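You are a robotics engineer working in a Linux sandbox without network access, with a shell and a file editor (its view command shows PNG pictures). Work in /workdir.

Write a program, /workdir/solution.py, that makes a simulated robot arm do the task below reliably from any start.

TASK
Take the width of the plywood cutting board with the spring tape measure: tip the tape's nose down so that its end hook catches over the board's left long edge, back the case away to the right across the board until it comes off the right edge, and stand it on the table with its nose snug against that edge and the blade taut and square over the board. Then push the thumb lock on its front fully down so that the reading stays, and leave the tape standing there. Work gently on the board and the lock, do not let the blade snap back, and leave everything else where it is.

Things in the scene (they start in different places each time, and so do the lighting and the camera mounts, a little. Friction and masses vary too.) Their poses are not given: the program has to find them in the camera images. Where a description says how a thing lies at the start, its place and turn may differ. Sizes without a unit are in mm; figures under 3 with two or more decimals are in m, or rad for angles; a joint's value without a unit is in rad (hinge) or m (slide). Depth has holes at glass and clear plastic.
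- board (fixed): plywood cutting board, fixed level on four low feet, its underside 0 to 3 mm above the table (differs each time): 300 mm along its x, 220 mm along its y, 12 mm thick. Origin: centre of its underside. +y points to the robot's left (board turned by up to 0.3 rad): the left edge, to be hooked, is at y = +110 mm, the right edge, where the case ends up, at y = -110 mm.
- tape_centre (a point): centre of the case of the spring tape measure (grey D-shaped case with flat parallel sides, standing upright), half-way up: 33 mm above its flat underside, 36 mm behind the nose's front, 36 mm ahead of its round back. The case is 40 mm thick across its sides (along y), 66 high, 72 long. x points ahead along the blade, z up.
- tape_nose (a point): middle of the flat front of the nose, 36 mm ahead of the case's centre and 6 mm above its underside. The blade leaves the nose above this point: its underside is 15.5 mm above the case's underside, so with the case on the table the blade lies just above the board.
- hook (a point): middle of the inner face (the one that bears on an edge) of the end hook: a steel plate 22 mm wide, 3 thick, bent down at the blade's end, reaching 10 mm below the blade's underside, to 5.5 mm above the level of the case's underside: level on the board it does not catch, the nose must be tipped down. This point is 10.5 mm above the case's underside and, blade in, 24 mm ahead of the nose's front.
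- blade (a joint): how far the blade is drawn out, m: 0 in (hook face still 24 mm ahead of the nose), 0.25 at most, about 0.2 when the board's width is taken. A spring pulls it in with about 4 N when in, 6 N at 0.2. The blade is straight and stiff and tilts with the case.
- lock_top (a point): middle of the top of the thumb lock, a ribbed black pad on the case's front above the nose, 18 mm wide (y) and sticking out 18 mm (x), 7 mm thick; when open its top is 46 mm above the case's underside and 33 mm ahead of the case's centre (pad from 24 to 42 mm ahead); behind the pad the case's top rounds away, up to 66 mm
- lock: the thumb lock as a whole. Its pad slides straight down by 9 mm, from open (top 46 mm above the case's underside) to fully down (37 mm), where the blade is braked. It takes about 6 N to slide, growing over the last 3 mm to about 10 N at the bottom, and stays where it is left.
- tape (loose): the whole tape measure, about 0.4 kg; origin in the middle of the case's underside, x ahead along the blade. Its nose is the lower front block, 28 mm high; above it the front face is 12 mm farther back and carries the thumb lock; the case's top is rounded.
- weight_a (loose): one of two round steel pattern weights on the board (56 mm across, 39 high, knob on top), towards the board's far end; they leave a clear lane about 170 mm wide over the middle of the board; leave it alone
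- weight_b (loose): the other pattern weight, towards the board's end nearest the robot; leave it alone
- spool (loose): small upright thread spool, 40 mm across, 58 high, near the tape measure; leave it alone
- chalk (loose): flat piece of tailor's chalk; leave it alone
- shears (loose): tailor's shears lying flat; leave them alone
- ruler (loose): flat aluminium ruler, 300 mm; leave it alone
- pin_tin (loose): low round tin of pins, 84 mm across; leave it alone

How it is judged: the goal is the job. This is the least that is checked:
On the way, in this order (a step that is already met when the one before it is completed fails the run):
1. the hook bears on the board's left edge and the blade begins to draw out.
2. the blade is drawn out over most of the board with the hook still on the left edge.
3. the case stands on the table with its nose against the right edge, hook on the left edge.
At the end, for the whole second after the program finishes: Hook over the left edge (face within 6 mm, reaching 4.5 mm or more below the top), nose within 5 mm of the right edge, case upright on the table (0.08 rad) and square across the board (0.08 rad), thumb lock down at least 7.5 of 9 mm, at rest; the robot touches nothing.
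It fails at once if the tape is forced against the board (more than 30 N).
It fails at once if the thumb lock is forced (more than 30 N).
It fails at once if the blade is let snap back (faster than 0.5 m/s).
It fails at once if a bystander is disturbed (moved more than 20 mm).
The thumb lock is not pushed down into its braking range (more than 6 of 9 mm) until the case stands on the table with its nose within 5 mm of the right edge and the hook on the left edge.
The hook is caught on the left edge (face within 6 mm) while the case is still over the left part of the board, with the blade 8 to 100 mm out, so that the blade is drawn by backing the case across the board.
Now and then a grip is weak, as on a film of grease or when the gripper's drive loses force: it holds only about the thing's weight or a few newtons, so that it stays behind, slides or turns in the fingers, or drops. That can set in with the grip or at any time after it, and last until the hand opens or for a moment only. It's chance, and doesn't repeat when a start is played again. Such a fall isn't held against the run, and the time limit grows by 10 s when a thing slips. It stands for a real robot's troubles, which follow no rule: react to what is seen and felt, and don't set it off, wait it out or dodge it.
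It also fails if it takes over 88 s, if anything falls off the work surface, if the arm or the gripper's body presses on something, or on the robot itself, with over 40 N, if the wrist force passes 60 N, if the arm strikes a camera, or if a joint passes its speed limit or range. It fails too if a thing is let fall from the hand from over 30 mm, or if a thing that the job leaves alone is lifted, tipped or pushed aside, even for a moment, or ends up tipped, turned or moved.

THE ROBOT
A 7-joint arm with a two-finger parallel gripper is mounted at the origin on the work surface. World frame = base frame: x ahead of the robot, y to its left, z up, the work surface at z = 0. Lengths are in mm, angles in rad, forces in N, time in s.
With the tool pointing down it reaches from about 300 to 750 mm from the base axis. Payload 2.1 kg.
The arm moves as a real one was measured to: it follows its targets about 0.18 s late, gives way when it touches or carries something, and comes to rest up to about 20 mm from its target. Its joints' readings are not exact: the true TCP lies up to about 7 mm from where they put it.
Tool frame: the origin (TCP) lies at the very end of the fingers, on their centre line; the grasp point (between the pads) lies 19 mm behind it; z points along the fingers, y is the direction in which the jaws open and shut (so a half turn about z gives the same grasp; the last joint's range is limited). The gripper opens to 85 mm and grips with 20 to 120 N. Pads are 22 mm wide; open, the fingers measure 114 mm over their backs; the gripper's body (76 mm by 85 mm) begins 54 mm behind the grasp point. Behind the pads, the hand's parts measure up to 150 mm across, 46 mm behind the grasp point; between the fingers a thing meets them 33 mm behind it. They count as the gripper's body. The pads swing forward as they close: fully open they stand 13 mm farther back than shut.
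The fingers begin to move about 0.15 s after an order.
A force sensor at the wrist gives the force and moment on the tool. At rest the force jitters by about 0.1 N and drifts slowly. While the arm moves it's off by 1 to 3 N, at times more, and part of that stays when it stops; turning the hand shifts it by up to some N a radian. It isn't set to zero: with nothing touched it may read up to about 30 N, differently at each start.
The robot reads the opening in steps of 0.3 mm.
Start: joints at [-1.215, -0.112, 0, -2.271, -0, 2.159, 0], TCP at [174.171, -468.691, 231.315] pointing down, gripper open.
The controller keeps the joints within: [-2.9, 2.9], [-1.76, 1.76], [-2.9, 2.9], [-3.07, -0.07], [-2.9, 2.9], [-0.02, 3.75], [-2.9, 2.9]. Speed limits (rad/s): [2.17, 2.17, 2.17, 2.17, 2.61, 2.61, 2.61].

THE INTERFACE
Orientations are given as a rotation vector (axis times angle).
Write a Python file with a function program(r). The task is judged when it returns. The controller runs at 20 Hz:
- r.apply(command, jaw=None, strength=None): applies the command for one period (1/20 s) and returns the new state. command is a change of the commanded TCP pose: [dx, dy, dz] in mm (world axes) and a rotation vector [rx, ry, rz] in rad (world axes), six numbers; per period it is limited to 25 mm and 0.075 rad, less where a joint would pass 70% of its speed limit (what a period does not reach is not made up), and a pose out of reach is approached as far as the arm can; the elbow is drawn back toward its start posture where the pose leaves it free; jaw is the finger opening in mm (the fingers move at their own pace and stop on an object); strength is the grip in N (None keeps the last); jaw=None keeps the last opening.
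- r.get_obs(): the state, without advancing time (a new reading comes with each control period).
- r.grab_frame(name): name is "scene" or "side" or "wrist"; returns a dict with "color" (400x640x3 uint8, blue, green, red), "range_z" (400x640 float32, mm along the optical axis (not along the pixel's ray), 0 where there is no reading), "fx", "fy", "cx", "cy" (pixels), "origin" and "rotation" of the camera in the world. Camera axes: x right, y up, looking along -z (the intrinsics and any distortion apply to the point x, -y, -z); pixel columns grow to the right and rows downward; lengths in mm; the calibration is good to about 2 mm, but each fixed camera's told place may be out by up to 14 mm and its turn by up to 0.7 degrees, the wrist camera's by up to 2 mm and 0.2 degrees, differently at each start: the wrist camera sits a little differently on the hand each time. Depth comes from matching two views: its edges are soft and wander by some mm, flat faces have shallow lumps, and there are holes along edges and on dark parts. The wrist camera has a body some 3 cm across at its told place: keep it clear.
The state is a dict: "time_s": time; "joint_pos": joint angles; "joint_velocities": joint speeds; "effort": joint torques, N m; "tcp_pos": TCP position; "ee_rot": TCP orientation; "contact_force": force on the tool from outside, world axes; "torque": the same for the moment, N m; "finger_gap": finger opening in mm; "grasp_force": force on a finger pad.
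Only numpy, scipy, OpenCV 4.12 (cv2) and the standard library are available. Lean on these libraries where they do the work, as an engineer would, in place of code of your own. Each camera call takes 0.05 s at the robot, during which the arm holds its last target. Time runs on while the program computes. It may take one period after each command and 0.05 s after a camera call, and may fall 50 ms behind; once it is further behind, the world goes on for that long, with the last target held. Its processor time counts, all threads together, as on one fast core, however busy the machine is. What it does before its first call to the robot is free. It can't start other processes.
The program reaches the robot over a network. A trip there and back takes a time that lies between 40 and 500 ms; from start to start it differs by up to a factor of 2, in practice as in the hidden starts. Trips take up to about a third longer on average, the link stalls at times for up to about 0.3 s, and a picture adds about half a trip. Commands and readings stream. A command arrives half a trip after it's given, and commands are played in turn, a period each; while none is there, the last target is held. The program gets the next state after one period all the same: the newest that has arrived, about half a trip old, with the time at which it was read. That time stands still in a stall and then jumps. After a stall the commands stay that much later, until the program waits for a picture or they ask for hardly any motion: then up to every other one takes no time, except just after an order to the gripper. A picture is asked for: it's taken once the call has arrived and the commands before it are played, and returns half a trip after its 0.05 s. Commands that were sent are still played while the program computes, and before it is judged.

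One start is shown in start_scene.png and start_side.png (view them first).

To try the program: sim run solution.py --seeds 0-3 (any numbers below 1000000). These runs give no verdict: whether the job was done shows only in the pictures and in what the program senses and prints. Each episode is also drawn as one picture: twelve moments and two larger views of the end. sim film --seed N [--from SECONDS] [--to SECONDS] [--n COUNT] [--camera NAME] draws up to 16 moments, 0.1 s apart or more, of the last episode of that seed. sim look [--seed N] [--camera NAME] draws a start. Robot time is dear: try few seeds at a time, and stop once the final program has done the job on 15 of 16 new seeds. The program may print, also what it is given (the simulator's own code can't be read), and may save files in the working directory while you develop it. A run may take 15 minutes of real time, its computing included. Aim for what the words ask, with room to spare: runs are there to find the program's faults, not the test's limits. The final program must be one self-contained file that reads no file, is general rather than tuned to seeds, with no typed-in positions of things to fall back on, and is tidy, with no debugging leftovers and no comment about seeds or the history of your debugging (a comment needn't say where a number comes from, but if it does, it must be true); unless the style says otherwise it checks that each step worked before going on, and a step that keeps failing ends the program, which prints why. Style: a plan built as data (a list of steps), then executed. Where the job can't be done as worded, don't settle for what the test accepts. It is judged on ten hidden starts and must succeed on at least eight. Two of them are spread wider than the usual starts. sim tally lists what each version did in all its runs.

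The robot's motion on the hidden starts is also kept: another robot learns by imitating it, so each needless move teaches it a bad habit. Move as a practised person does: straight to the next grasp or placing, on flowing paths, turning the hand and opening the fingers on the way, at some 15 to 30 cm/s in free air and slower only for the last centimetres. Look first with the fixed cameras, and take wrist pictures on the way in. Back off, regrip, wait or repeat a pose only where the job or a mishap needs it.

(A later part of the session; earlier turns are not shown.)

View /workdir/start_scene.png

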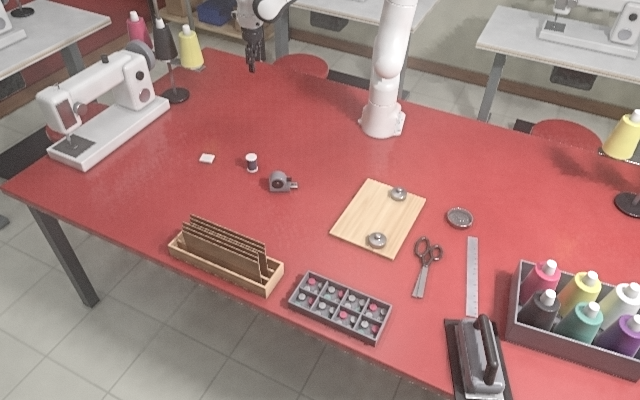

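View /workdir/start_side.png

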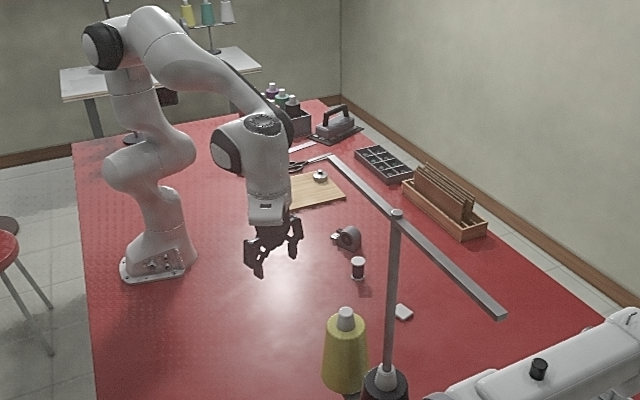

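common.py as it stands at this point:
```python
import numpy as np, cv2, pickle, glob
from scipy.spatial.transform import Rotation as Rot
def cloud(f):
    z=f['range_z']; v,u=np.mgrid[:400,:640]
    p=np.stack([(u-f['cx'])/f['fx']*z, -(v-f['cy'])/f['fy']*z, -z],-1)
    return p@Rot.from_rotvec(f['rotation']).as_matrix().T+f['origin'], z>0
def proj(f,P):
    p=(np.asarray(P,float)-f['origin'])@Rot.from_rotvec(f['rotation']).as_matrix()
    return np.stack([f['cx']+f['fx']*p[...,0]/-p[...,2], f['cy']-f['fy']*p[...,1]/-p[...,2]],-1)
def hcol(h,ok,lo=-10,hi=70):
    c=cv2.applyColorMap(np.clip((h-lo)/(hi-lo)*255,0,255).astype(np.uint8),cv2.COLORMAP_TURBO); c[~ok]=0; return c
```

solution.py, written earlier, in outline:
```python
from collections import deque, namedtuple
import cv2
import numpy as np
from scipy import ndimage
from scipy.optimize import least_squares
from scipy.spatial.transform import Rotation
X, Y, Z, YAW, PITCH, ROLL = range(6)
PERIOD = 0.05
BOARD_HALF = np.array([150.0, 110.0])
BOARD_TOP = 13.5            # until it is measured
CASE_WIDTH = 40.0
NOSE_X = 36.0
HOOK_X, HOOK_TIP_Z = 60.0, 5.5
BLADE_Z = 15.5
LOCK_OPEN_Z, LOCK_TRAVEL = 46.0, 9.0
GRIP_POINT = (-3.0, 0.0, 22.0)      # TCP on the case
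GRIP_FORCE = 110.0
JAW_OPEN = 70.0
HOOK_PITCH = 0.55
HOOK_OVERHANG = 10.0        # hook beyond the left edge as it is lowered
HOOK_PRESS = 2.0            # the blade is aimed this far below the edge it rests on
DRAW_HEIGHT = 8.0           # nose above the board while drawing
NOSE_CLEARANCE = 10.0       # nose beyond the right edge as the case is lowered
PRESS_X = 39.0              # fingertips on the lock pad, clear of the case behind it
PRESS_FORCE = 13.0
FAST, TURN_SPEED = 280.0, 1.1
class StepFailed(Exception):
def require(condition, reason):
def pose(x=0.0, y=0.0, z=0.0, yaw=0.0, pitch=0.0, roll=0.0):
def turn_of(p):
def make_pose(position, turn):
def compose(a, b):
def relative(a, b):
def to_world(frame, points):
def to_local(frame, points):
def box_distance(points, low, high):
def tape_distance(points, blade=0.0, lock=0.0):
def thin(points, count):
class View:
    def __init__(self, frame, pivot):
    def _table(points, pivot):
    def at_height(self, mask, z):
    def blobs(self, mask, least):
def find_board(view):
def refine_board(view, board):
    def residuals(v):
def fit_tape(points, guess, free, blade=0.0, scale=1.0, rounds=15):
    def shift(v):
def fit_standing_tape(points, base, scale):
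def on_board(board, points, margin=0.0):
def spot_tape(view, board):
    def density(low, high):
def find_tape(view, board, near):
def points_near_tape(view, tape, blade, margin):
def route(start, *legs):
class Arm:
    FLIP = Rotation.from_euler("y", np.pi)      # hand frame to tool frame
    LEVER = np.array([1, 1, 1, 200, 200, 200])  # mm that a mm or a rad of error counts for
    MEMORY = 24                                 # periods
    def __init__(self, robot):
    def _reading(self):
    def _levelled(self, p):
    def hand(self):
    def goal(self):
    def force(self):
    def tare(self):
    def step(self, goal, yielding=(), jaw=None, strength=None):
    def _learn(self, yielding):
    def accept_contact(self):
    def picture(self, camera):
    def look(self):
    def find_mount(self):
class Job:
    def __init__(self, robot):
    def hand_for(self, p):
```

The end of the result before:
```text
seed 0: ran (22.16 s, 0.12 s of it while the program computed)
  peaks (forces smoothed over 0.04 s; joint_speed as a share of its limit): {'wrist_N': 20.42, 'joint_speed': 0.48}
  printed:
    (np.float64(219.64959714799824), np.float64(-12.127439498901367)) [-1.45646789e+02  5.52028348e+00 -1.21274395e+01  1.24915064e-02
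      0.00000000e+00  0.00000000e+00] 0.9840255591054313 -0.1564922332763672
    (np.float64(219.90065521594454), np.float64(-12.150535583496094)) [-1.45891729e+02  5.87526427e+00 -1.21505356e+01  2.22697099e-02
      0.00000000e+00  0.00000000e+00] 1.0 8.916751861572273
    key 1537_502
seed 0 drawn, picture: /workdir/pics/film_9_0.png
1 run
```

```bash
cd /workdir; python3 show.py 1537_502 3
```

View /workdir/a.png

View /workdir/pics/film_9_0.png

```text
t name | case back,lat,h(nose over board),pitch,yaw hookz | offset(along lat z yaw pitch roll) | F(along lat z) Tpitch | gap gf lag
 0.42 reach_ove  729.8  127.7  215.5 -0.005  0.652  234.5 |    0.0    0.0    0.0      0      0      0 |   -0.1    0.1   -0.0   0.00 |   85.5    0.0    6.0
 0.57 reach_ove  729.8  127.7  215.5 -0.005  0.652  234.5 |   -0.0    0.0   -0.0      0      0      0 |   -0.1    0.0   -0.1   0.01 |   85.5    0.0    6.0
 0.72 reach_ove  728.7  126.3  215.1 -0.005  0.651  234.6 |    0.0   -0.0   -0.0      0     -0      0 |   -0.9    1.4   -0.1   0.09 |   70.8    0.0    6.0
 0.85 reach_ove  718.8  113.9  212.0 -0.010  0.619  234.4 |    0.2   -0.1   -0.0      0     -0      0 |   -1.8    1.1    0.5   0.10 |   69.9    0.0    6.0
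 1.01 reach_ove  696.4   83.3  203.6 -0.009  0.567  225.1 |    0.5    0.1   -0.0     -0     -1      1 |    0.3   -0.1   -0.3  -0.01 |   69.9    0.0    6.0
 1.14 reach_ove  675.3   53.4  195.2 -0.007  0.511  215.1 |    1.0    0.3   -0.1      1     -1      1 |    0.7   -0.1   -0.0  -0.05 |   69.9    0.0    6.0
 1.31 reach_ove  649.9   14.4  185.5 -0.006  0.434  205.0 |    1.5    0.6   -0.1      2     -1      1 |    0.1    1.2   -0.6  -0.09 |   69.9    0.0    6.0
 1.46 reach_ove  628.1  -20.6  177.2 -0.010  0.361  198.8 |    2.1    0.9   -0.2      3     -2      1 |   -0.2   -0.5   -0.6  -0.08 |   69.9    0.0    6.0
 1.61 reach_ove  607.7  -54.8  168.9 -0.011  0.290  191.0 |    2.6    1.2   -0.2      4     -2      1 |    1.0   -0.1    0.6  -0.09 |   69.9    0.0    6.0
 1.76 reach_ove  587.7  -89.5  160.4 -0.009  0.219  181.4 |    3.2    1.6   -0.2      4     -3      1 |    0.4   -0.1   -0.7  -0.13 |   69.9    0.0    6.0
 1.92 reach_ove  566.6 -127.6  151.0 -0.005  0.146  169.6 |    3.8    2.0   -0.1      5     -3      1 |   -0.0   -1.3    0.3  -0.15 |   69.9    0.0    6.0
 2.07 reach_ove  545.4 -164.7  141.8 -0.005  0.077  159.8 |    4.3    2.2   -0.1      5     -3      0 |   -0.6   -1.1   -0.5  -0.16 |   69.9    0.0    6.0
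 2.22 reach_ove  524.1 -199.6  132.7 -0.008  0.007  152.5 |    4.8    2.4   -0.2      6     -4     -1 |   -1.0   -0.3    0.2  -0.19 |   69.9    0.0    6.0
 2.56 grasp      497.9 -249.2  115.2 -0.029 -0.077  145.2 |    5.9    3.0   -0.8      9     -5     -2 |    0.4   -1.7   -0.3  -0.27 |   69.9    0.0    6.0
 2.71 grasp      502.1 -251.5  114.7 -0.027 -0.084  143.6 |    7.2    3.0   -3.1     15     -8     -3 |   -0.1   -0.9   -0.8  -0.20 |   69.9    0.0    6.0
 2.86 grasp      506.1 -251.8  116.2 -0.023 -0.089  143.3 |    6.2    2.7   -4.1     16     -9     -4 |   -0.7   -0.9    0.6  -0.17 |   69.9    0.0    6.0
 3.02 grasp      503.8 -251.2  107.3 -0.020 -0.088  132.9 |    5.1    2.9   -4.4     17     -9     -4 |   -1.7   -0.6    1.6  -0.17 |   69.9    0.0    6.0
 3.17 grasp      496.7 -254.5   83.9 -0.014 -0.081  106.3 |    5.1    3.5   -4.6     17    -10     -1 |   -0.2   -0.8   -0.3  -0.25 |   69.9    0.0    6.1
 3.32 grasp      491.3 -257.7   55.8 -0.010 -0.076   76.2 |    5.4    4.2   -4.6     17    -11      1 |   -0.6   -2.0   -0.6  -0.31 |   69.9    0.0    6.1
 3.46 grasp      491.2 -258.8   33.6 -0.008 -0.075   52.9 |    5.8    5.1   -4.6     17    -13      4 |    0.2   -0.9   -0.5  -0.30 |   69.9    0.0    6.1
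 3.61 grasp      493.5 -259.3   18.1 -0.005 -0.076   36.0 |    6.1    6.0   -4.9     16    -14      7 |   -0.2   -0.8   -1.6  -0.27 |   69.9    0.0    6.1
 3.76 grasp      495.2 -260.4   11.0 -0.001 -0.077   27.1 |    5.7    6.9   -5.1     15    -14     11 |   -0.3   -1.0   -0.4  -0.28 |   69.9    0.0    6.1
 3.90 grasp      495.7 -261.7    9.9  0.002 -0.076   24.2 |    5.7    6.9   -5.1     15    -14     11 |   -0.0   -0.1    0.2  -0.29 |   69.9    0.0    6.1
 4.06 grasp      495.7 -263.2   10.8  0.006 -0.074   23.4 |    5.7    6.9   -5.1     15    -14     11 |    0.4   -0.0    0.7  -0.31 |   64.3    0.0    6.1
 4.21 grasp      496.0 -263.5   11.2  0.009 -0.073   22.2 |    5.7    6.9   -5.1     15    -14     11 |    0.8    6.1    1.9  -0.35 |   41.8    1.3    6.1
 4.34 carry_to_  454.9 -267.2  -14.0  0.001 -0.073    0.9 |    4.8    6.8   -4.2     15    -11     13 |   -0.6    0.0    1.1  -0.21 |   38.9  110.8    6.1
 4.51 carry_to_  455.0 -267.2  -14.1  0.003 -0.072    0.1 |    4.0    6.6   -3.3     15     -8     14 |    0.3    1.0    2.1  -0.58 |   38.9  110.8    6.1
 4.65 carry_to_  455.0 -267.4  -13.9  0.003 -0.072    0.1 |    3.4    6.5   -2.7     15     -5     16 |    0.3    0.9   -1.1  -0.47 |   38.9  110.9    6.1
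 4.81 carry_to_  455.1 -268.7  -11.6  0.003 -0.073    2.4 |    2.8    6.2   -2.9     15     -2     16 |   -0.2    0.2   -5.5  -0.30 |   38.9  110.7    6.1
 4.96 carry_to_  454.1 -272.6    1.1  0.004 -0.073   14.5 |    2.3    5.5   -3.5     15     -0     15 |   -1.2   -1.1   -4.1  -0.12 |   38.9  110.7    6.1
 5.11 carry_to_  440.6 -263.0   14.6  0.007 -0.063   27.2 |    2.9    4.9   -4.0     15      2     13 |   -2.1   -0.6   -4.1  -0.04 |   38.9  110.7    6.1
 5.26 carry_to_  409.8 -238.4   19.3  0.007 -0.055   31.9 |    3.8    4.7   -5.0     17      3     13 |   -1.0   -1.3   -3.3  -0.24 |   38.9  110.7    6.5
 5.42 carry_to_  372.5 -204.6   18.8  0.010 -0.049   30.6 |    4.5    4.0   -5.7     17      2     13 |    0.9    0.2   -5.3  -0.39 |   38.9  110.7    6.6
 5.57 carry_to_  343.0 -169.9   18.1  0.023 -0.042   25.6 |    5.1    3.3   -6.4     17      1     14 |   -0.5    0.1   -3.6  -0.42 |   38.9  110.6    6.6
 5.72 carry_to_  316.6 -135.0   18.3  0.040 -0.035   21.1 |    5.8    2.6   -7.1     17      1     16 |   -1.0   -0.8   -3.5  -0.45 |   38.9  110.6    6.5
 5.86 carry_to_  291.8 -102.4   19.0  0.057 -0.028   17.8 |    6.3    2.2   -7.7     17      0     18 |   -0.6   -0.3   -4.2  -0.50 |   38.9  110.6    6.4
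 6.00 carry_to_  265.6  -70.1   19.6  0.072 -0.021   15.9 |    6.7    1.9   -8.4     17      0     19 |    0.9   -0.8   -3.6  -0.61 |   38.9  110.6    6.4
 6.16 carry_to_  235.7  -34.5   20.4  0.090 -0.011   14.6 |    7.0    1.6   -9.0     17      0     21 |   -0.2    1.1   -4.0  -0.69 |   38.9  110.6    6.3
 6.30 carry_to_  208.4  -10.4   21.4  0.121 -0.004   11.6 |    7.2    1.4   -9.6     16      1     24 |   -1.8    1.8   -4.2  -0.74 |   38.9  110.6    6.2
 6.46 carry_to_  176.2    5.3   22.6  0.189  0.001    4.7 |    7.2    1.3  -10.0     16      1     25 |   -0.3    0.7   -5.4  -1.09 |   38.9  110.6    6.1
 6.62 carry_to_  144.2   14.0   28.1  0.273  0.004    3.8 |    7.2    1.9  -10.2     17      2     25 |    0.1    0.9   -4.2  -1.36 |   38.9  110.6    6.1
 6.77 carry_to_  112.7   15.2   32.7  0.353  0.005    7.6 |    7.1    2.7   -9.8     17      3     25 |   -0.4    0.1   -4.4  -1.62 |   38.9  110.7    6.1
 6.91 carry_to_   82.6   14.2   33.5  0.428  0.007   12.8 |    7.0    3.4   -9.2     17      4     25 |    0.3    0.9   -3.6  -1.90 |   38.9  110.7    6.2
 7.24 lower_hoo   28.5   15.3   23.5  0.536 -0.018   24.6 |    7.1    4.3   -9.0     19      3     26 |    2.1    0.1   -5.6  -2.51 |   38.9  110.7    6.2
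 7.39 lower_hoo   29.4   11.2   20.0  0.542 -0.025   20.4 |    6.7    7.6  -10.8     24     -5     29 |    0.4    0.2   -4.6  -2.33 |   38.9  110.7    6.2
 7.54 lower_hoo   33.4    6.0   21.0  0.546 -0.037   18.8 |    5.1    8.2  -12.7     23     -8     30 |   -0.3   -0.1   -4.8  -2.17 |   38.9  110.7    6.2
 7.70 lower_hoo   30.5    2.0   20.5  0.549 -0.039   20.0 |    3.2    7.5  -13.2     19    -10     29 |   -0.4   -0.2   -4.5  -2.18 |   38.9  110.7    6.2
 7.84 lower_hoo   23.7    2.3   15.4  0.554 -0.028   19.0 |    2.7    7.4  -13.3     17    -11     27 |    0.3   -0.2   -4.2  -2.31 |   38.9  110.7    6.2
 7.99 lower_hoo   19.6    3.9    8.0  0.564 -0.015   14.0 |    2.2    8.3  -13.4     15     -9     26 |   -0.1    0.7   -5.0  -2.39 |   38.9  110.7    6.2
 8.13 lower_hoo   19.7    3.1    3.3  0.571 -0.013    9.0 |    0.7    9.5  -12.9     11     -3     26 |   -0.1    0.3   -5.2  -2.38 |   38.9  110.7    6.2
 8.29 lower_hoo   20.4   -0.5    2.1  0.572 -0.018    7.4 |   -0.8    9.6  -12.2      7      3     23 |   -0.2   -0.1   -4.9  -2.34 |   38.9  110.7    6.2
 8.45 lower_hoo   19.7   -4.0    2.7  0.570 -0.022    8.5 |   -2.1    8.8  -11.5      2      7     17 |   -0.2    0.1   -4.5  -2.32 |   38.9  110.7    6.2
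 8.58 lower_hoo   18.3   -4.5    2.5  0.567 -0.020    9.2 |   -3.1    7.8  -10.8     -3     11     10 |   -0.0    0.0   -5.0  -2.32 |   38.9  110.7    6.2
 8.74 lower_hoo   16.6   -3.3    2.1  0.564 -0.015   10.0 |   -3.7    7.2  -10.2     -7     14      6 |   -0.0   -0.1   -4.7  -2.33 |   38.9  110.7    6.2
 8.89 lower_hoo   15.4   -2.2    1.8  0.560 -0.010   10.4 |   -4.1    6.9   -9.7     -9     17      3 |   -0.2    0.1   -4.7  -2.31 |   38.9  110.7    6.2
 9.05 lower_hoo   14.7   -1.7    1.5  0.557 -0.007   10.6 |   -4.3    6.6   -9.4    -11     18      1 |   -0.5    0.2   -4.7  -2.27 |   38.9  110.7    6.2
 9.20 draw_blad   14.3   -1.5    1.3  0.555 -0.005   10.7 |   -4.5    6.3   -9.0    -12     19     -1 |   -0.4   -0.0   -4.7  -2.26 |   38.9  110.7    6.2
 9.35 draw_blad   14.0   -1.3    1.0  0.554 -0.003   10.6 |   -4.6    6.0   -8.7    -13     19     -2 |   -0.1   -0.1   -4.6  -2.26 |   38.9  110.7    6.2
 9.45 draw_blad   14.1   -1.3    0.9  0.554 -0.003   10.4 |   -4.7    5.8   -8.5    -13     19     -3 |   -0.0    0.2   -4.6  -2.30 |   38.9  110.7    6.2
 9.64 draw_blad   16.4   -3.3    0.9  0.555 -0.002    8.9 |   -4.6    5.2   -8.3    -14     19     -3 |   -0.3   -0.4   -4.5  -2.28 |   38.9  110.7    6.2
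 9.79 draw_blad   20.5   -5.9    0.1  0.556 -0.002    5.6 |   -4.1    4.0   -8.1    -14     19     -4 |    0.4    0.3   -3.7  -2.26 |   38.9  110.7    6.2
 9.94 draw_blad   24.2   -7.7   -0.0  0.556 -0.001    3.2 |   -3.2    2.2   -8.2    -15     19     -4 |    1.7    0.6   -1.4  -2.21 |   38.9  111.3    6.2
10.09 draw_blad   25.0   -7.8   -0.0  0.539  0.001    3.1 |   -1.7    0.6   -8.4    -15     19     -5 |    4.5    0.7   -1.3  -2.92 |   38.9  111.3    6.2
10.23 draw_blad   25.7   -7.8   -0.0  0.499  0.004    3.6 |    0.4   -0.7   -8.8    -14     19     -6 |    6.4    1.3   -2.6  -3.43 |   38.9  111.3    6.2
10.39 draw_blad   32.9   -7.9    0.6  0.436  0.006    2.3 |    2.9   -1.8   -9.7    -13     19     -8 |    6.7    0.7   -3.8  -3.62 |   38.9  111.2    6.2
10.55 draw_blad   49.7   -8.5    3.1  0.378  0.005    0.0 |    4.8   -3.1  -10.4    -12     19     -8 |    5.9    0.1   -2.8  -3.42 |   38.9  111.2    6.2
10.69 draw_blad   66.9   -8.1    5.6  0.326  0.005   -0.7 |    6.2   -4.4  -10.8    -11     19     -8 |    5.8   -0.5   -2.3  -3.31 |   38.9  111.1    6.2
10.85 draw_blad   87.7   -7.1    7.1  0.269  0.004   -1.0 |    7.0   -5.4  -11.1    -10     19     -8 |    5.2    0.1   -3.7  -3.19 |   38.9  111.0    6.3
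10.99 draw_blad  108.0   -6.0    8.0  0.228  0.002   -1.1 |    7.5   -6.3  -11.2    -10     19     -7 |    5.7   -0.5   -3.5  -3.06 |   38.9  111.0    6.5
11.14 draw_blad  129.6   -4.7    8.5  0.194 -0.001   -1.2 |    7.8   -7.0  -11.2    -10     19     -6 |    5.6   -0.3   -3.3  -2.93 |   38.9  110.9    6.7
11.29 draw_blad  150.1   -3.5    8.7  0.169 -0.004   -1.3 |    7.9   -7.6  -11.1    -10     19     -5 |    5.5   -0.9   -3.7  -2.85 |   38.9  110.8    6.7
11.45 draw_blad  171.1   -2.2    8.7  0.149 -0.006   -1.3 |    7.9   -8.0  -11.0    -11     19     -4 |    5.8   -1.7   -4.7  -2.81 |   38.9  110.8    6.7
11.59 draw_blad  189.4   -1.2    8.6  0.135 -0.007   -1.4 |    8.1   -8.2  -11.0    -12     19     -3 |    6.4   -1.2   -3.7  -2.77 |   38.9  110.8    6.7
11.72 draw_blad  205.2   -0.3    8.6  0.125 -0.008   -1.5 |    8.1   -8.2  -10.9    -13     19     -2 |    5.6   -2.1   -3.4  -2.70 |   38.9  110.8    6.7
12.10 stand_cas  224.5   -6.3    9.1  0.106 -0.015    0.8 |    8.4   -8.0  -10.7    -16     19      0 |    5.9   -2.1   -4.3  -2.53 |   38.9  110.8    6.7
12.24 stand_cas  224.6   -5.9    9.0  0.106 -0.014    0.7 |    9.4   -7.3  -10.5    -19     19      3 |    6.3   -1.8   -4.0  -2.57 |   38.9  110.8    6.7
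12.39 stand_cas  224.6   -5.6    8.6  0.104 -0.011    0.7 |   10.0   -6.8  -10.5    -21     19      5 |    6.7   -1.7   -3.7  -2.67 |   38.9  110.8    6.7
12.56 stand_cas  225.5   -3.8    6.3  0.094 -0.006    0.7 |   10.5   -6.3  -10.7    -21     19      5 |    7.2   -2.0   -3.6  -2.65 |   38.9  110.8    6.7
12.70 stand_cas  227.4    0.5    2.9  0.073 -0.004    1.8 |   11.0   -6.1  -10.8    -21     19      5 |    5.9   -1.8   -4.6  -2.30 |   38.9  110.7    6.7
12.86 stand_cas  229.1    5.3   -0.4  0.047 -0.002    4.2 |   11.2   -5.3  -10.3    -22     19      7 |    5.7   -1.2   -5.0  -2.02 |   38.9  110.7    6.7
13.01 stand_cas  228.5    6.7   -2.7  0.035 -0.001    4.8 |   11.0   -3.6   -9.2    -22     19      9 |    5.2   -1.7   -4.5  -1.89 |   38.9  110.7    6.7
13.15 stand_cas  225.9    6.4   -4.0  0.031  0.001    4.6 |   11.0   -2.1   -7.9    -22     19     11 |    5.7   -1.7   -4.3  -2.02 |   38.9  110.7    6.7
13.30 stand_cas  223.8    5.9   -4.8  0.029  0.003    4.3 |   10.9   -0.9   -6.7    -21     19     12 |    5.6   -1.3   -4.0  -2.13 |   38.9  110.7    6.7
13.44 stand_cas  222.4    5.6   -5.5  0.026  0.005    4.2 |   10.9    0.2   -5.8    -20     19     12 |    5.9   -0.5   -3.3  -2.15 |   38.9  110.7    6.7
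13.61 stand_cas  219.4    5.6   -6.5  0.022  0.004    4.2 |   10.9    1.5   -5.0    -19     19     12 |    1.2   -0.6   -0.4  -0.66 |   38.9  110.7    6.7
13.76 stand_cas  219.3    5.7   -7.0  0.019  0.003    4.4 |   10.9    2.7   -4.4    -18     19     13 |    2.6   -0.8   -2.3  -1.26 |   38.9  110.9    6.7
13.89 stand_cas  219.2    5.8   -7.4  0.017  0.003    4.5 |   10.9    3.9   -3.9    -17     19     14 |    1.2   -0.4   -1.6  -0.80 |   38.9  110.9    6.7
14.04 stand_cas  219.1    5.8   -7.7  0.014  0.002    4.7 |   10.8    5.1   -3.6    -17     19     14 |   -0.4    0.1   -1.0  -0.26 |   38.9  111.0    6.7
14.19 stand_cas  219.1    5.8   -8.1  0.012  0.002    4.8 |   10.8    6.2   -3.6    -17     19     15 |   -2.1    0.7   -0.3   0.17 |   38.9  111.0    6.7
14.36 stand_cas  219.1    5.8   -8.7  0.011  0.002    4.5 |   10.8    7.3   -3.6    -16     19     17 |   -2.3    1.2    0.2   0.11 |   38.9  111.1    6.7
14.51 stand_cas  219.1    5.5   -9.7  0.010  0.002    3.5 |   10.8    8.5   -3.6    -16     19     18 |   -2.3    1.4    0.9   0.06 |   38.9  111.1    6.7
14.65 stand_cas  219.2    4.8  -12.2  0.010  0.002    1.1 |   10.8    9.8   -3.6    -15     19     20 |   -2.4    1.4    0.4   0.01 |   38.9  111.1    6.7
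14.80 stand_cas  219.2    4.5  -12.4  0.009  0.002    1.1 |   10.8   10.1   -3.6    -15     19     20 |   -2.8    5.3    8.1   0.11 |   38.9  112.2    6.7
14.95 stand_cas  219.2    4.5  -12.4  0.009  0.002    1.1 |   10.8   10.1   -3.6    -15     19     20 |   -2.8    5.4    8.7   0.15 |   38.9  112.2    6.7
15.10 stand_cas  219.2    4.5  -12.4  0.009  0.002    1.2 |   10.8   10.1   -3.6    -15     19     20 |   -2.8    5.5    9.4   0.20 |   38.9  112.2    6.7
15.24 let_go     260.9    4.3   13.0  0.027  0.002   21.4 |   10.8   10.1   -3.6    -15     19     20 |   -2.8    5.5    9.8   0.24 |   38.9  112.2    6.7
15.40 let_go     260.8    4.3   13.0  0.027  0.002   21.5 |   10.8   10.1   -3.6    -15     19     20 |   -3.0    5.7   10.2   0.27 |   38.9  112.2    6.7
15.55 let_go     259.1    2.0   11.2  0.025  0.005   20.2 |   -5.0   13.5    7.0    -12     17     22 |   -0.3    0.1    0.7  -0.32 |   52.3    0.0    6.7
15.68 let_go     256.3   -0.6    7.2  0.024  0.011   16.5 |   -4.0   12.3    5.9    -10     17     19 |    0.5   -0.4    0.3  -0.35 |   60.0    0.0    6.7
15.85 let_go     255.1   -1.7    5.2  0.024  0.013   14.5 |   -2.6   11.0    3.8     -8     16     18 |    0.0    0.4    0.4  -0.29 |   60.0    0.0    6.7
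16.00 let_go     250.3   -4.6    7.4  0.020  0.016   17.9 |   -1.2    9.5    2.3     -5     16     16 |   -0.2    0.1    0.5  -0.26 |   60.0    0.0    6.7
16.13 let_go     241.5   -6.2   14.6  0.012  0.020   27.2 |    0.3    7.8    1.2     -2     14     14 |    0.2   -0.3   -0.5  -0.27 |   60.0    0.0    6.7
16.29 let_go     229.8   -6.2   30.2  0.004  0.026   44.9 |    1.2    6.3    0.2      1     13     12 |   -0.2   -0.6    0.6  -0.27 |   60.0    0.0    6.7
16.68 press_loc  219.7   -4.3   50.2 -0.002  0.026   66.1 |    0.3    3.1   -1.4      9     13      8 |    0.2    0.2    0.3  -0.22 |   60.0    0.0    6.7
16.82 press_loc  219.8   -3.6   50.0 -0.002  0.023   65.8 |   -0.6    0.4   -3.1     15     12      5 |    0.4   -0.2    0.5  -0.23 |   53.1    0.0    6.7
16.98 press_loc  219.7   -2.3   49.4 -0.001  0.019   65.1 |   -1.2   -0.9   -4.3     17     12      4 |    0.0   -0.1    0.6  -0.23 |   30.6    0.0    6.7
17.12 press_loc  219.2    0.5   47.8 -0.000  0.018   63.3 |   -1.8   -2.1   -5.2     19     12      3 |    0.3    0.2    1.0  -0.23 |    8.0    0.0    6.7
17.27 press_loc  218.5    2.2   46.9  0.000  0.017   62.4 |   -2.2   -2.9   -5.1     20     12      4 |    0.1   -0.0    0.5  -0.25 |    0.0    0.0    6.7
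17.43 press_loc  217.8    2.8   46.6  0.000  0.015   62.1 |   -2.5   -3.6   -5.3     20     13      5 |    0.0   -0.0    0.4  -0.25 |    0.0    0.0    6.7
17.57 press_loc  217.5    4.2   45.9  0.001  0.014   61.2 |   -2.6   -4.1   -5.8     21     13      6 |    0.3    0.1    0.2  -0.25 |    0.0    0.0    6.7
17.73 press_loc  217.8    7.3   44.1  0.002  0.013   59.2 |   -2.9   -4.0   -6.0     21     13      9 |    0.1    0.3    0.2  -0.25 |    0.0    0.0    6.7
17.88 press_loc  218.0    9.2   43.0  0.002  0.013   58.0 |   -3.2   -3.0   -6.0     21     14     12 |    0.1    0.1    0.2  -0.25 |    0.0    0.0    6.7
18.02 press_loc  217.8    9.1   42.7  0.002  0.012   57.8 |   -3.5   -2.2   -6.0     21     14     15 |   -0.0   -0.2    0.5  -0.24 |    0.0    0.0    6.7
18.18 press_loc  217.5    8.6   41.9  0.000  0.012   57.3 |   -3.7   -1.7   -6.0     21     14     16 |   -0.1   -0.1    0.3  -0.26 |    0.0    0.0    6.7
18.32 press_loc  217.2    8.5   38.7 -0.001  0.012   54.4 |   -3.8   -1.3   -6.0     21     14     16 |   -0.2   -0.2    0.9  -0.23 |    0.0    0.0    6.7
18.48 press_loc  217.0    8.5   33.6 -0.001  0.012   49.3 |   -3.8   -0.9   -6.0     21     14     15 |   -0.3   -0.1    0.3  -0.24 |    0.0    0.0    6.7
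18.62 press_loc  216.8    8.4   31.9 -0.001  0.011   47.7 |   -3.9   -0.3   -6.0     20     13     16 |   -1.4    1.7    5.7   0.13 |    0.0    2.6    6.7
18.77 press_loc  216.8    8.3   31.6 -0.001  0.011   47.4 |   -3.9    0.1   -6.0     20     13     16 |   -1.4    2.3    6.5   0.20 |    0.0    2.9    6.7
18.93 press_loc  216.8    8.4   29.0 -0.002  0.011   44.8 |   -3.9    0.6   -6.0     20     13     16 |   -1.9    1.9    6.5   0.28 |    0.0    2.9    6.7
19.07 press_loc  216.7    8.3   24.9 -0.002  0.011   40.9 |   -3.9    1.0   -6.0     20     12     15 |   -2.3    3.3    9.4   0.34 |    0.0    4.6    6.7
19.23 press_loc  216.6    8.2   23.8 -0.002  0.011   39.8 |   -3.9    1.4   -6.0     19     12     15 |   -2.2    6.1   15.9   0.49 |    0.0    7.6    6.7
19.38 press_loc  216.6    8.2   23.8 -0.002  0.010   39.8 |   -3.8    1.7   -6.0     19     11     15 |   -2.0    6.7   17.2   0.40 |    0.0    8.4    6.7
19.53 press_loc  216.5    8.1   23.7 -0.003  0.010   39.8 |   -3.8    2.1   -6.0     18     11     14 |   -1.7    7.5   19.3   0.34 |    0.0    9.4    6.7
19.68 press_loc  216.5    8.1   23.7 -0.003  0.010   39.8 |   -3.8    2.4   -6.0     18     11     14 |   -1.8    7.5   19.3   0.34 |    0.0    9.4    6.7
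19.82 press_loc  216.5    8.1   23.7 -0.003  0.010   39.8 |   -3.8    2.9   -6.0     17     10     13 |   -1.7    7.5   19.5   0.34 |    0.0    9.4    6.7
19.98 press_loc  216.5    8.1   23.8 -0.003  0.010   39.8 |   -3.8    3.4   -6.0     17      9     12 |   -2.0    7.4   18.3   0.41 |    0.0    8.9    6.7
20.12 press_loc  216.6    8.1   24.1 -0.002  0.010   40.2 |   -3.7    3.9   -6.0     17      9     12 |   -3.1    3.7    6.6   0.67 |    0.0    3.1    6.7
20.27 press_loc  216.0    6.3   26.3 -0.003  0.011   42.4 |   -3.7    4.1   -6.0     16      8     11 |   -0.5   -0.0   -0.4  -0.24 |    0.0    0.0    6.7
20.43 press_loc  215.2    2.8   38.8 -0.001  0.011   54.6 |   -3.5    3.7   -6.0     16      8     10 |    0.2   -0.1   -0.5  -0.27 |    0.0    0.0    6.7
```

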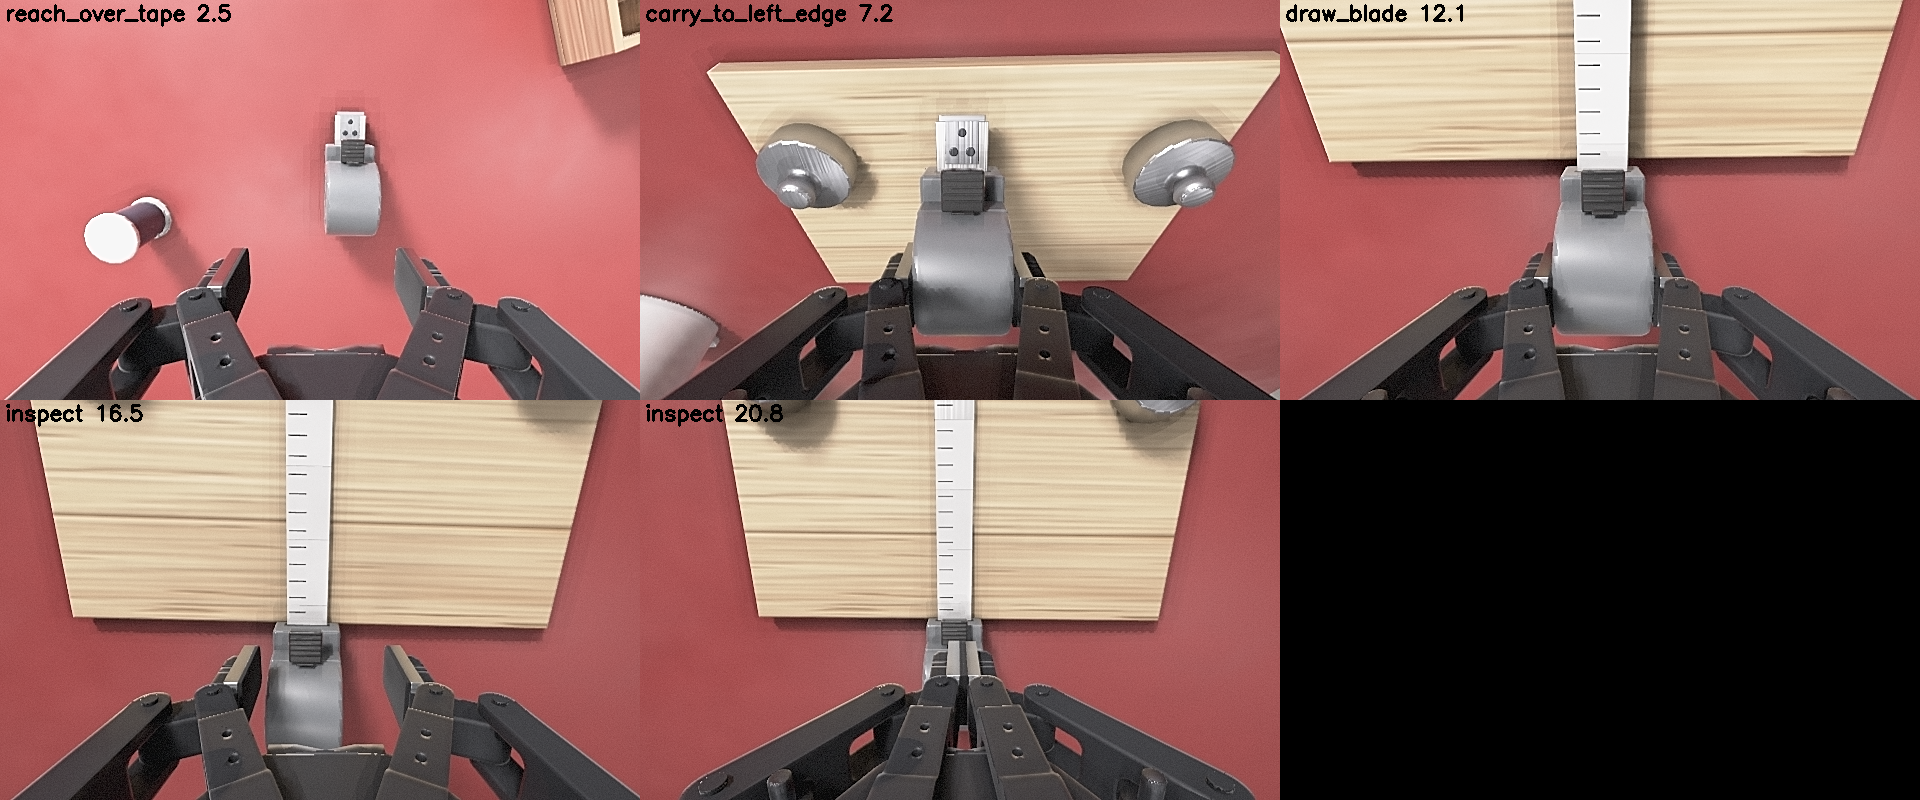

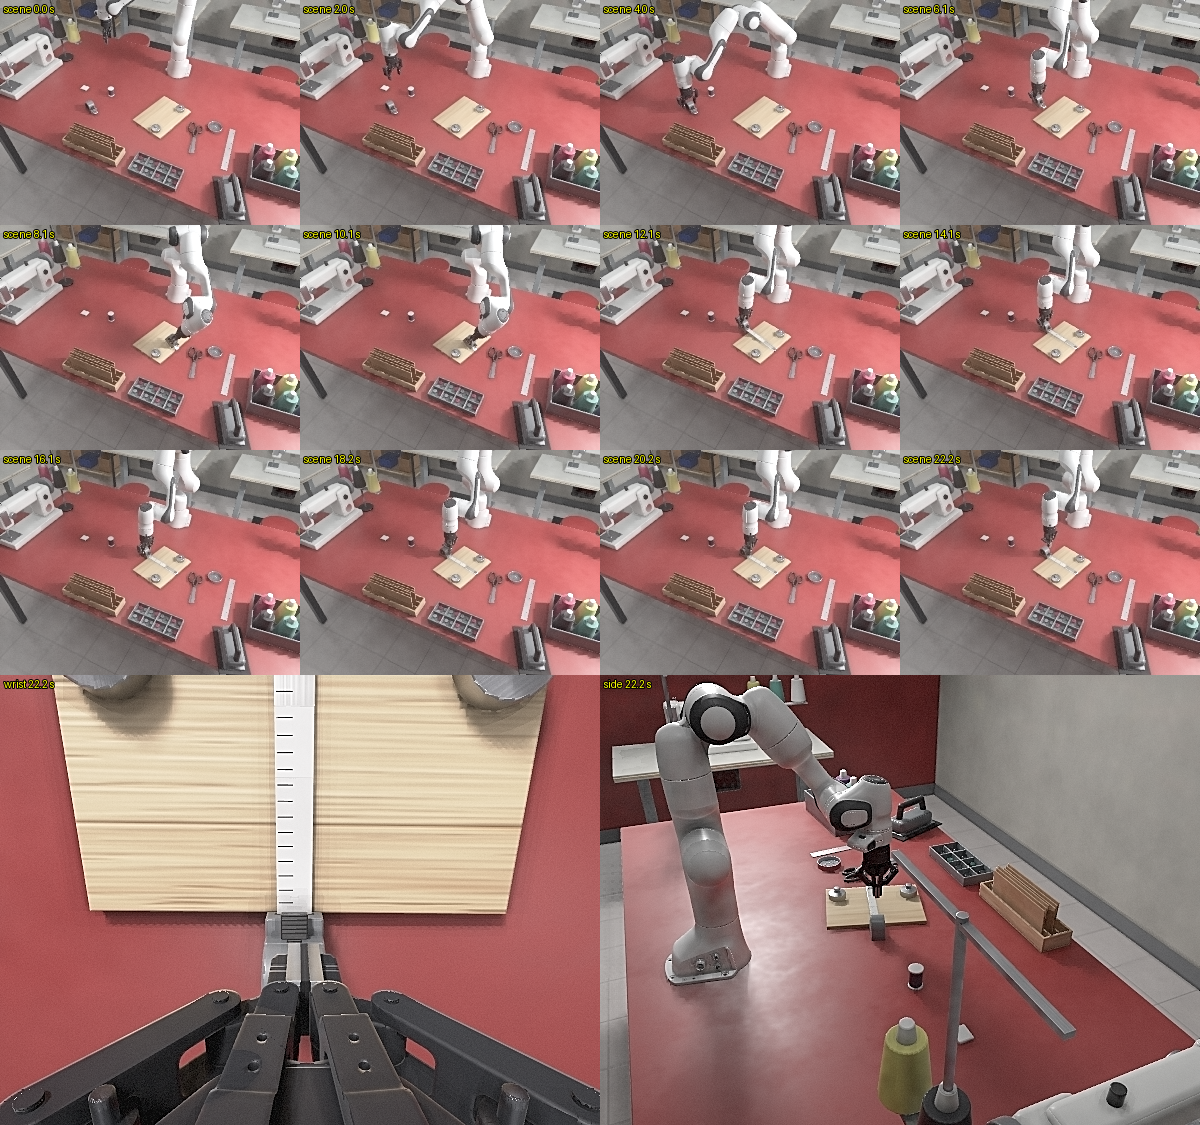

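```bash
cd /workdir; cat > ident.py <<'E'
from common import *
import solution as S, sys
from scipy.optimize import least_squares
from scipy import signal
np.set_printoptions(precision=3,suppress=True,linewidth=200)
DH=[(0,.333,0),(0,0,-np.pi/2),(0,.316,np.pi/2),(.0825,0,np.pi/2),(-.0825,.384,-np.pi/2),(0,0,np.pi/2),(.088,.107,np.pi/2)]
def fk(q):
    T=np.eye(4);o=[];z=[]
    for (a,d,al),t in zip(DH,q):
        ca,sa,c,s=np.cos(al),np.sin(al),np.cos(t),np.sin(t)
        T=T@np.array([[c,-s,0,a],[s*ca,c*ca,-sa,-sa*d],[s*sa,c*sa,ca,ca*d],[0,0,0,1]]);o.append(T[:3,3]);z.append(T[:3,2])
    return T,np.array(o),np.array(z)
def jac(o,z,p): return np.r_[np.cross(z,p-o).T,z.T]
runs=[]
for fn in glob.glob('d/e_*')+glob.glob('d/r_*'):
    log,fr=pickle.load(open(fn,'rb'))
    if 'e_' in fn: O=[l[2] for l in log];cp=np.array([l[0] for l in log]);cr=Rot.from_rotvec([l[1] for l in log]); F=np.zeros((len(O),3)); use=np.ones(len(O),bool)
    else:
        O=[l['o'] for l in log];cp=np.array([l['cmd'][:3] for l in log])+[.17,-.47,2.3];cr=Rot.from_euler('ZYX',[l['cmd'][3:] for l in log])*S.Arm.FLIP
        cr=Rot.from_rotvec([0,0,0])*cr
        F=np.array([o['contact_force']-O[0]['contact_force'] for o in O]); nm=np.array([l['name'] for l in log])
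        use=np.array([not any(k in n for k in('draw','stand','let','close')) for n in nm]); F=signal.medfilt(F,(5,1))
    t=np.array([o['time_s'] for o in O]); q=np.array([o['joint_pos'] for o in O]); qd=np.array([o['joint_velocities'] for o in O])
    p=np.array([o['tcp_pos'] for o in O]); R=Rot.from_rotvec([o['ee_rot'] for o in O])
    gaps=np.r_[0,np.round(np.clip(np.diff(t)-.05,0,9)/.05)*(np.diff(t)>.12)]; tc=np.arange(len(t))*.05
    for i in np.nonzero(np.r_[0,abs(np.diff(t)-.05)>.04])[0]: use[max(0,i-2):i+8]=False
    Jt=[];Jf=[]
    for qq,pp in zip(q,p):
        T,o,z=fk(qq); Jt.append(jac(o,z,pp/1000)); Jf.append(jac(o,z,T[:3,3]))
    if not runs: print('tcp',T[:3,:3].T@(pp/1000-T[:3,3]))
    s=np.zeros_like(q)
    for i in range(1,len(q)): s[i]=np.clip(s[i-1]+(q[i]-q[i-1])/.002,-1,1)
    qdd=signal.savgol_filter(qd,5,2,deriv=1,delta=.05,axis=0)
    runs.append(dict(cp=cp,ce=np.unwrap(( cr*S.Arm.FLIP).as_euler('ZYX'),axis=0),p=p,R=R,qd=qd,qdd=qdd,s=s,Jt=np.array(Jt),Jf=np.array(Jf),F=F,use=use))
Kq0=np.array([40,30,50,25,35,25,10.]);Dq0=np.array([4,6,5,5,3,2,1.])
def unpack(v): return dict(Kq=Kq0*np.exp(v[:7]),Kx=np.repeat([400,15]*np.exp(v[7:9]),3),Dq=Dq0*np.exp(v[9:16]),Dx=np.repeat([37,2]*np.exp(v[16:18]),3),fc=v[18:25],m=v[25],mass=v[26],Ia=v[27],delay=v[28:])
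def res(v,split=False):
    P=unpack(v);out=[];raw=[]
    for r,dl in zip(runs,P['delay']):
        n=np.arange(len(r['p'])); I=lambda A:np.column_stack([np.interp(n-dl,n,a) for a in A.T])
        e=np.c_[(I(r['cp'])-r['p'])/1000,(Rot.from_euler('ZYX',I(r['ce']))*S.Arm.FLIP*r['R'].inv()).as_rotvec()]
        Jf,Jt=r['Jf'],r['Jt'];K=np.diag(P['Kq'])+np.einsum('nai,a,naj->nij',Jf,P['Kx'],Jf);D=np.diag(P['Dq'])+np.einsum('nai,a,naj->nij',Jf,P['Dx'],Jf)
        M=P['mass']*np.einsum('nai,naj->nij',Jf[:,:3],Jf[:,:3])+P['Ia']*np.eye(7)
        tau=np.einsum('nij,nj->ni',D,r['qd'])+np.einsum('nij,nj->ni',M,r['qdd'])+P['fc']*r['s']-np.einsum('nai,na->ni',Jt[:,:3],r['F'])+P['m']*Jf[:,2]
        pr=np.einsum('nai,ni->na',Jt,np.linalg.solve(K,tau[...,None])[...,0])
        out.append(((e-pr)*[1000,1000,1000,200,200,200])[r['use']])
    if split: return out
    return np.r_[np.concatenate(out).ravel(),v[:18]*5]
v0=np.r_[np.zeros(18),np.full(7,.7),0,3,.2,np.full(len(runs),3.)]
f=least_squares(res,v0,loss='soft_l1',f_scale=1.5,max_nfev=40)
for k,x in unpack(f.x).items(): print(k,x)
for o in res(f.x,True): print(o.mean(0),o.std(0))
E
python3 ident.py
```

```text
tcp [-0.     0.     0.173]
Kq [2124.007    5.677  284.31    38.386   90.042   33.152  101.564]
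Kx [641.259 641.259 641.259  36.163  36.163  36.163]
Dq [3.507 3.037 9.645 4.871 0.815 1.101 3.684]
Dx [7.065 7.065 7.065 0.652 0.652 0.652]
fc [ 6.935  0.875 -0.059  1.259  1.554  0.677  1.672]
m 5.1974487031799494
mass 5.103341744374782
Ia -0.20456123957252464
delay [4.436 5.537 4.127]
[-0.632 -0.582 -0.201  0.708 -0.135 -1.326] [1.641 1.303 2.096 1.305 0.998 2.234]
[-0.102 -1.195 -0.375  1.124 -0.272 -0.133] [2.453 2.848 2.729 1.393 0.921 1.097]
[ 0.729 -0.757 -0.302  0.702 -0.841 -0.181] [2.159 2.363 3.052 1.413 1.269 1.509]
```

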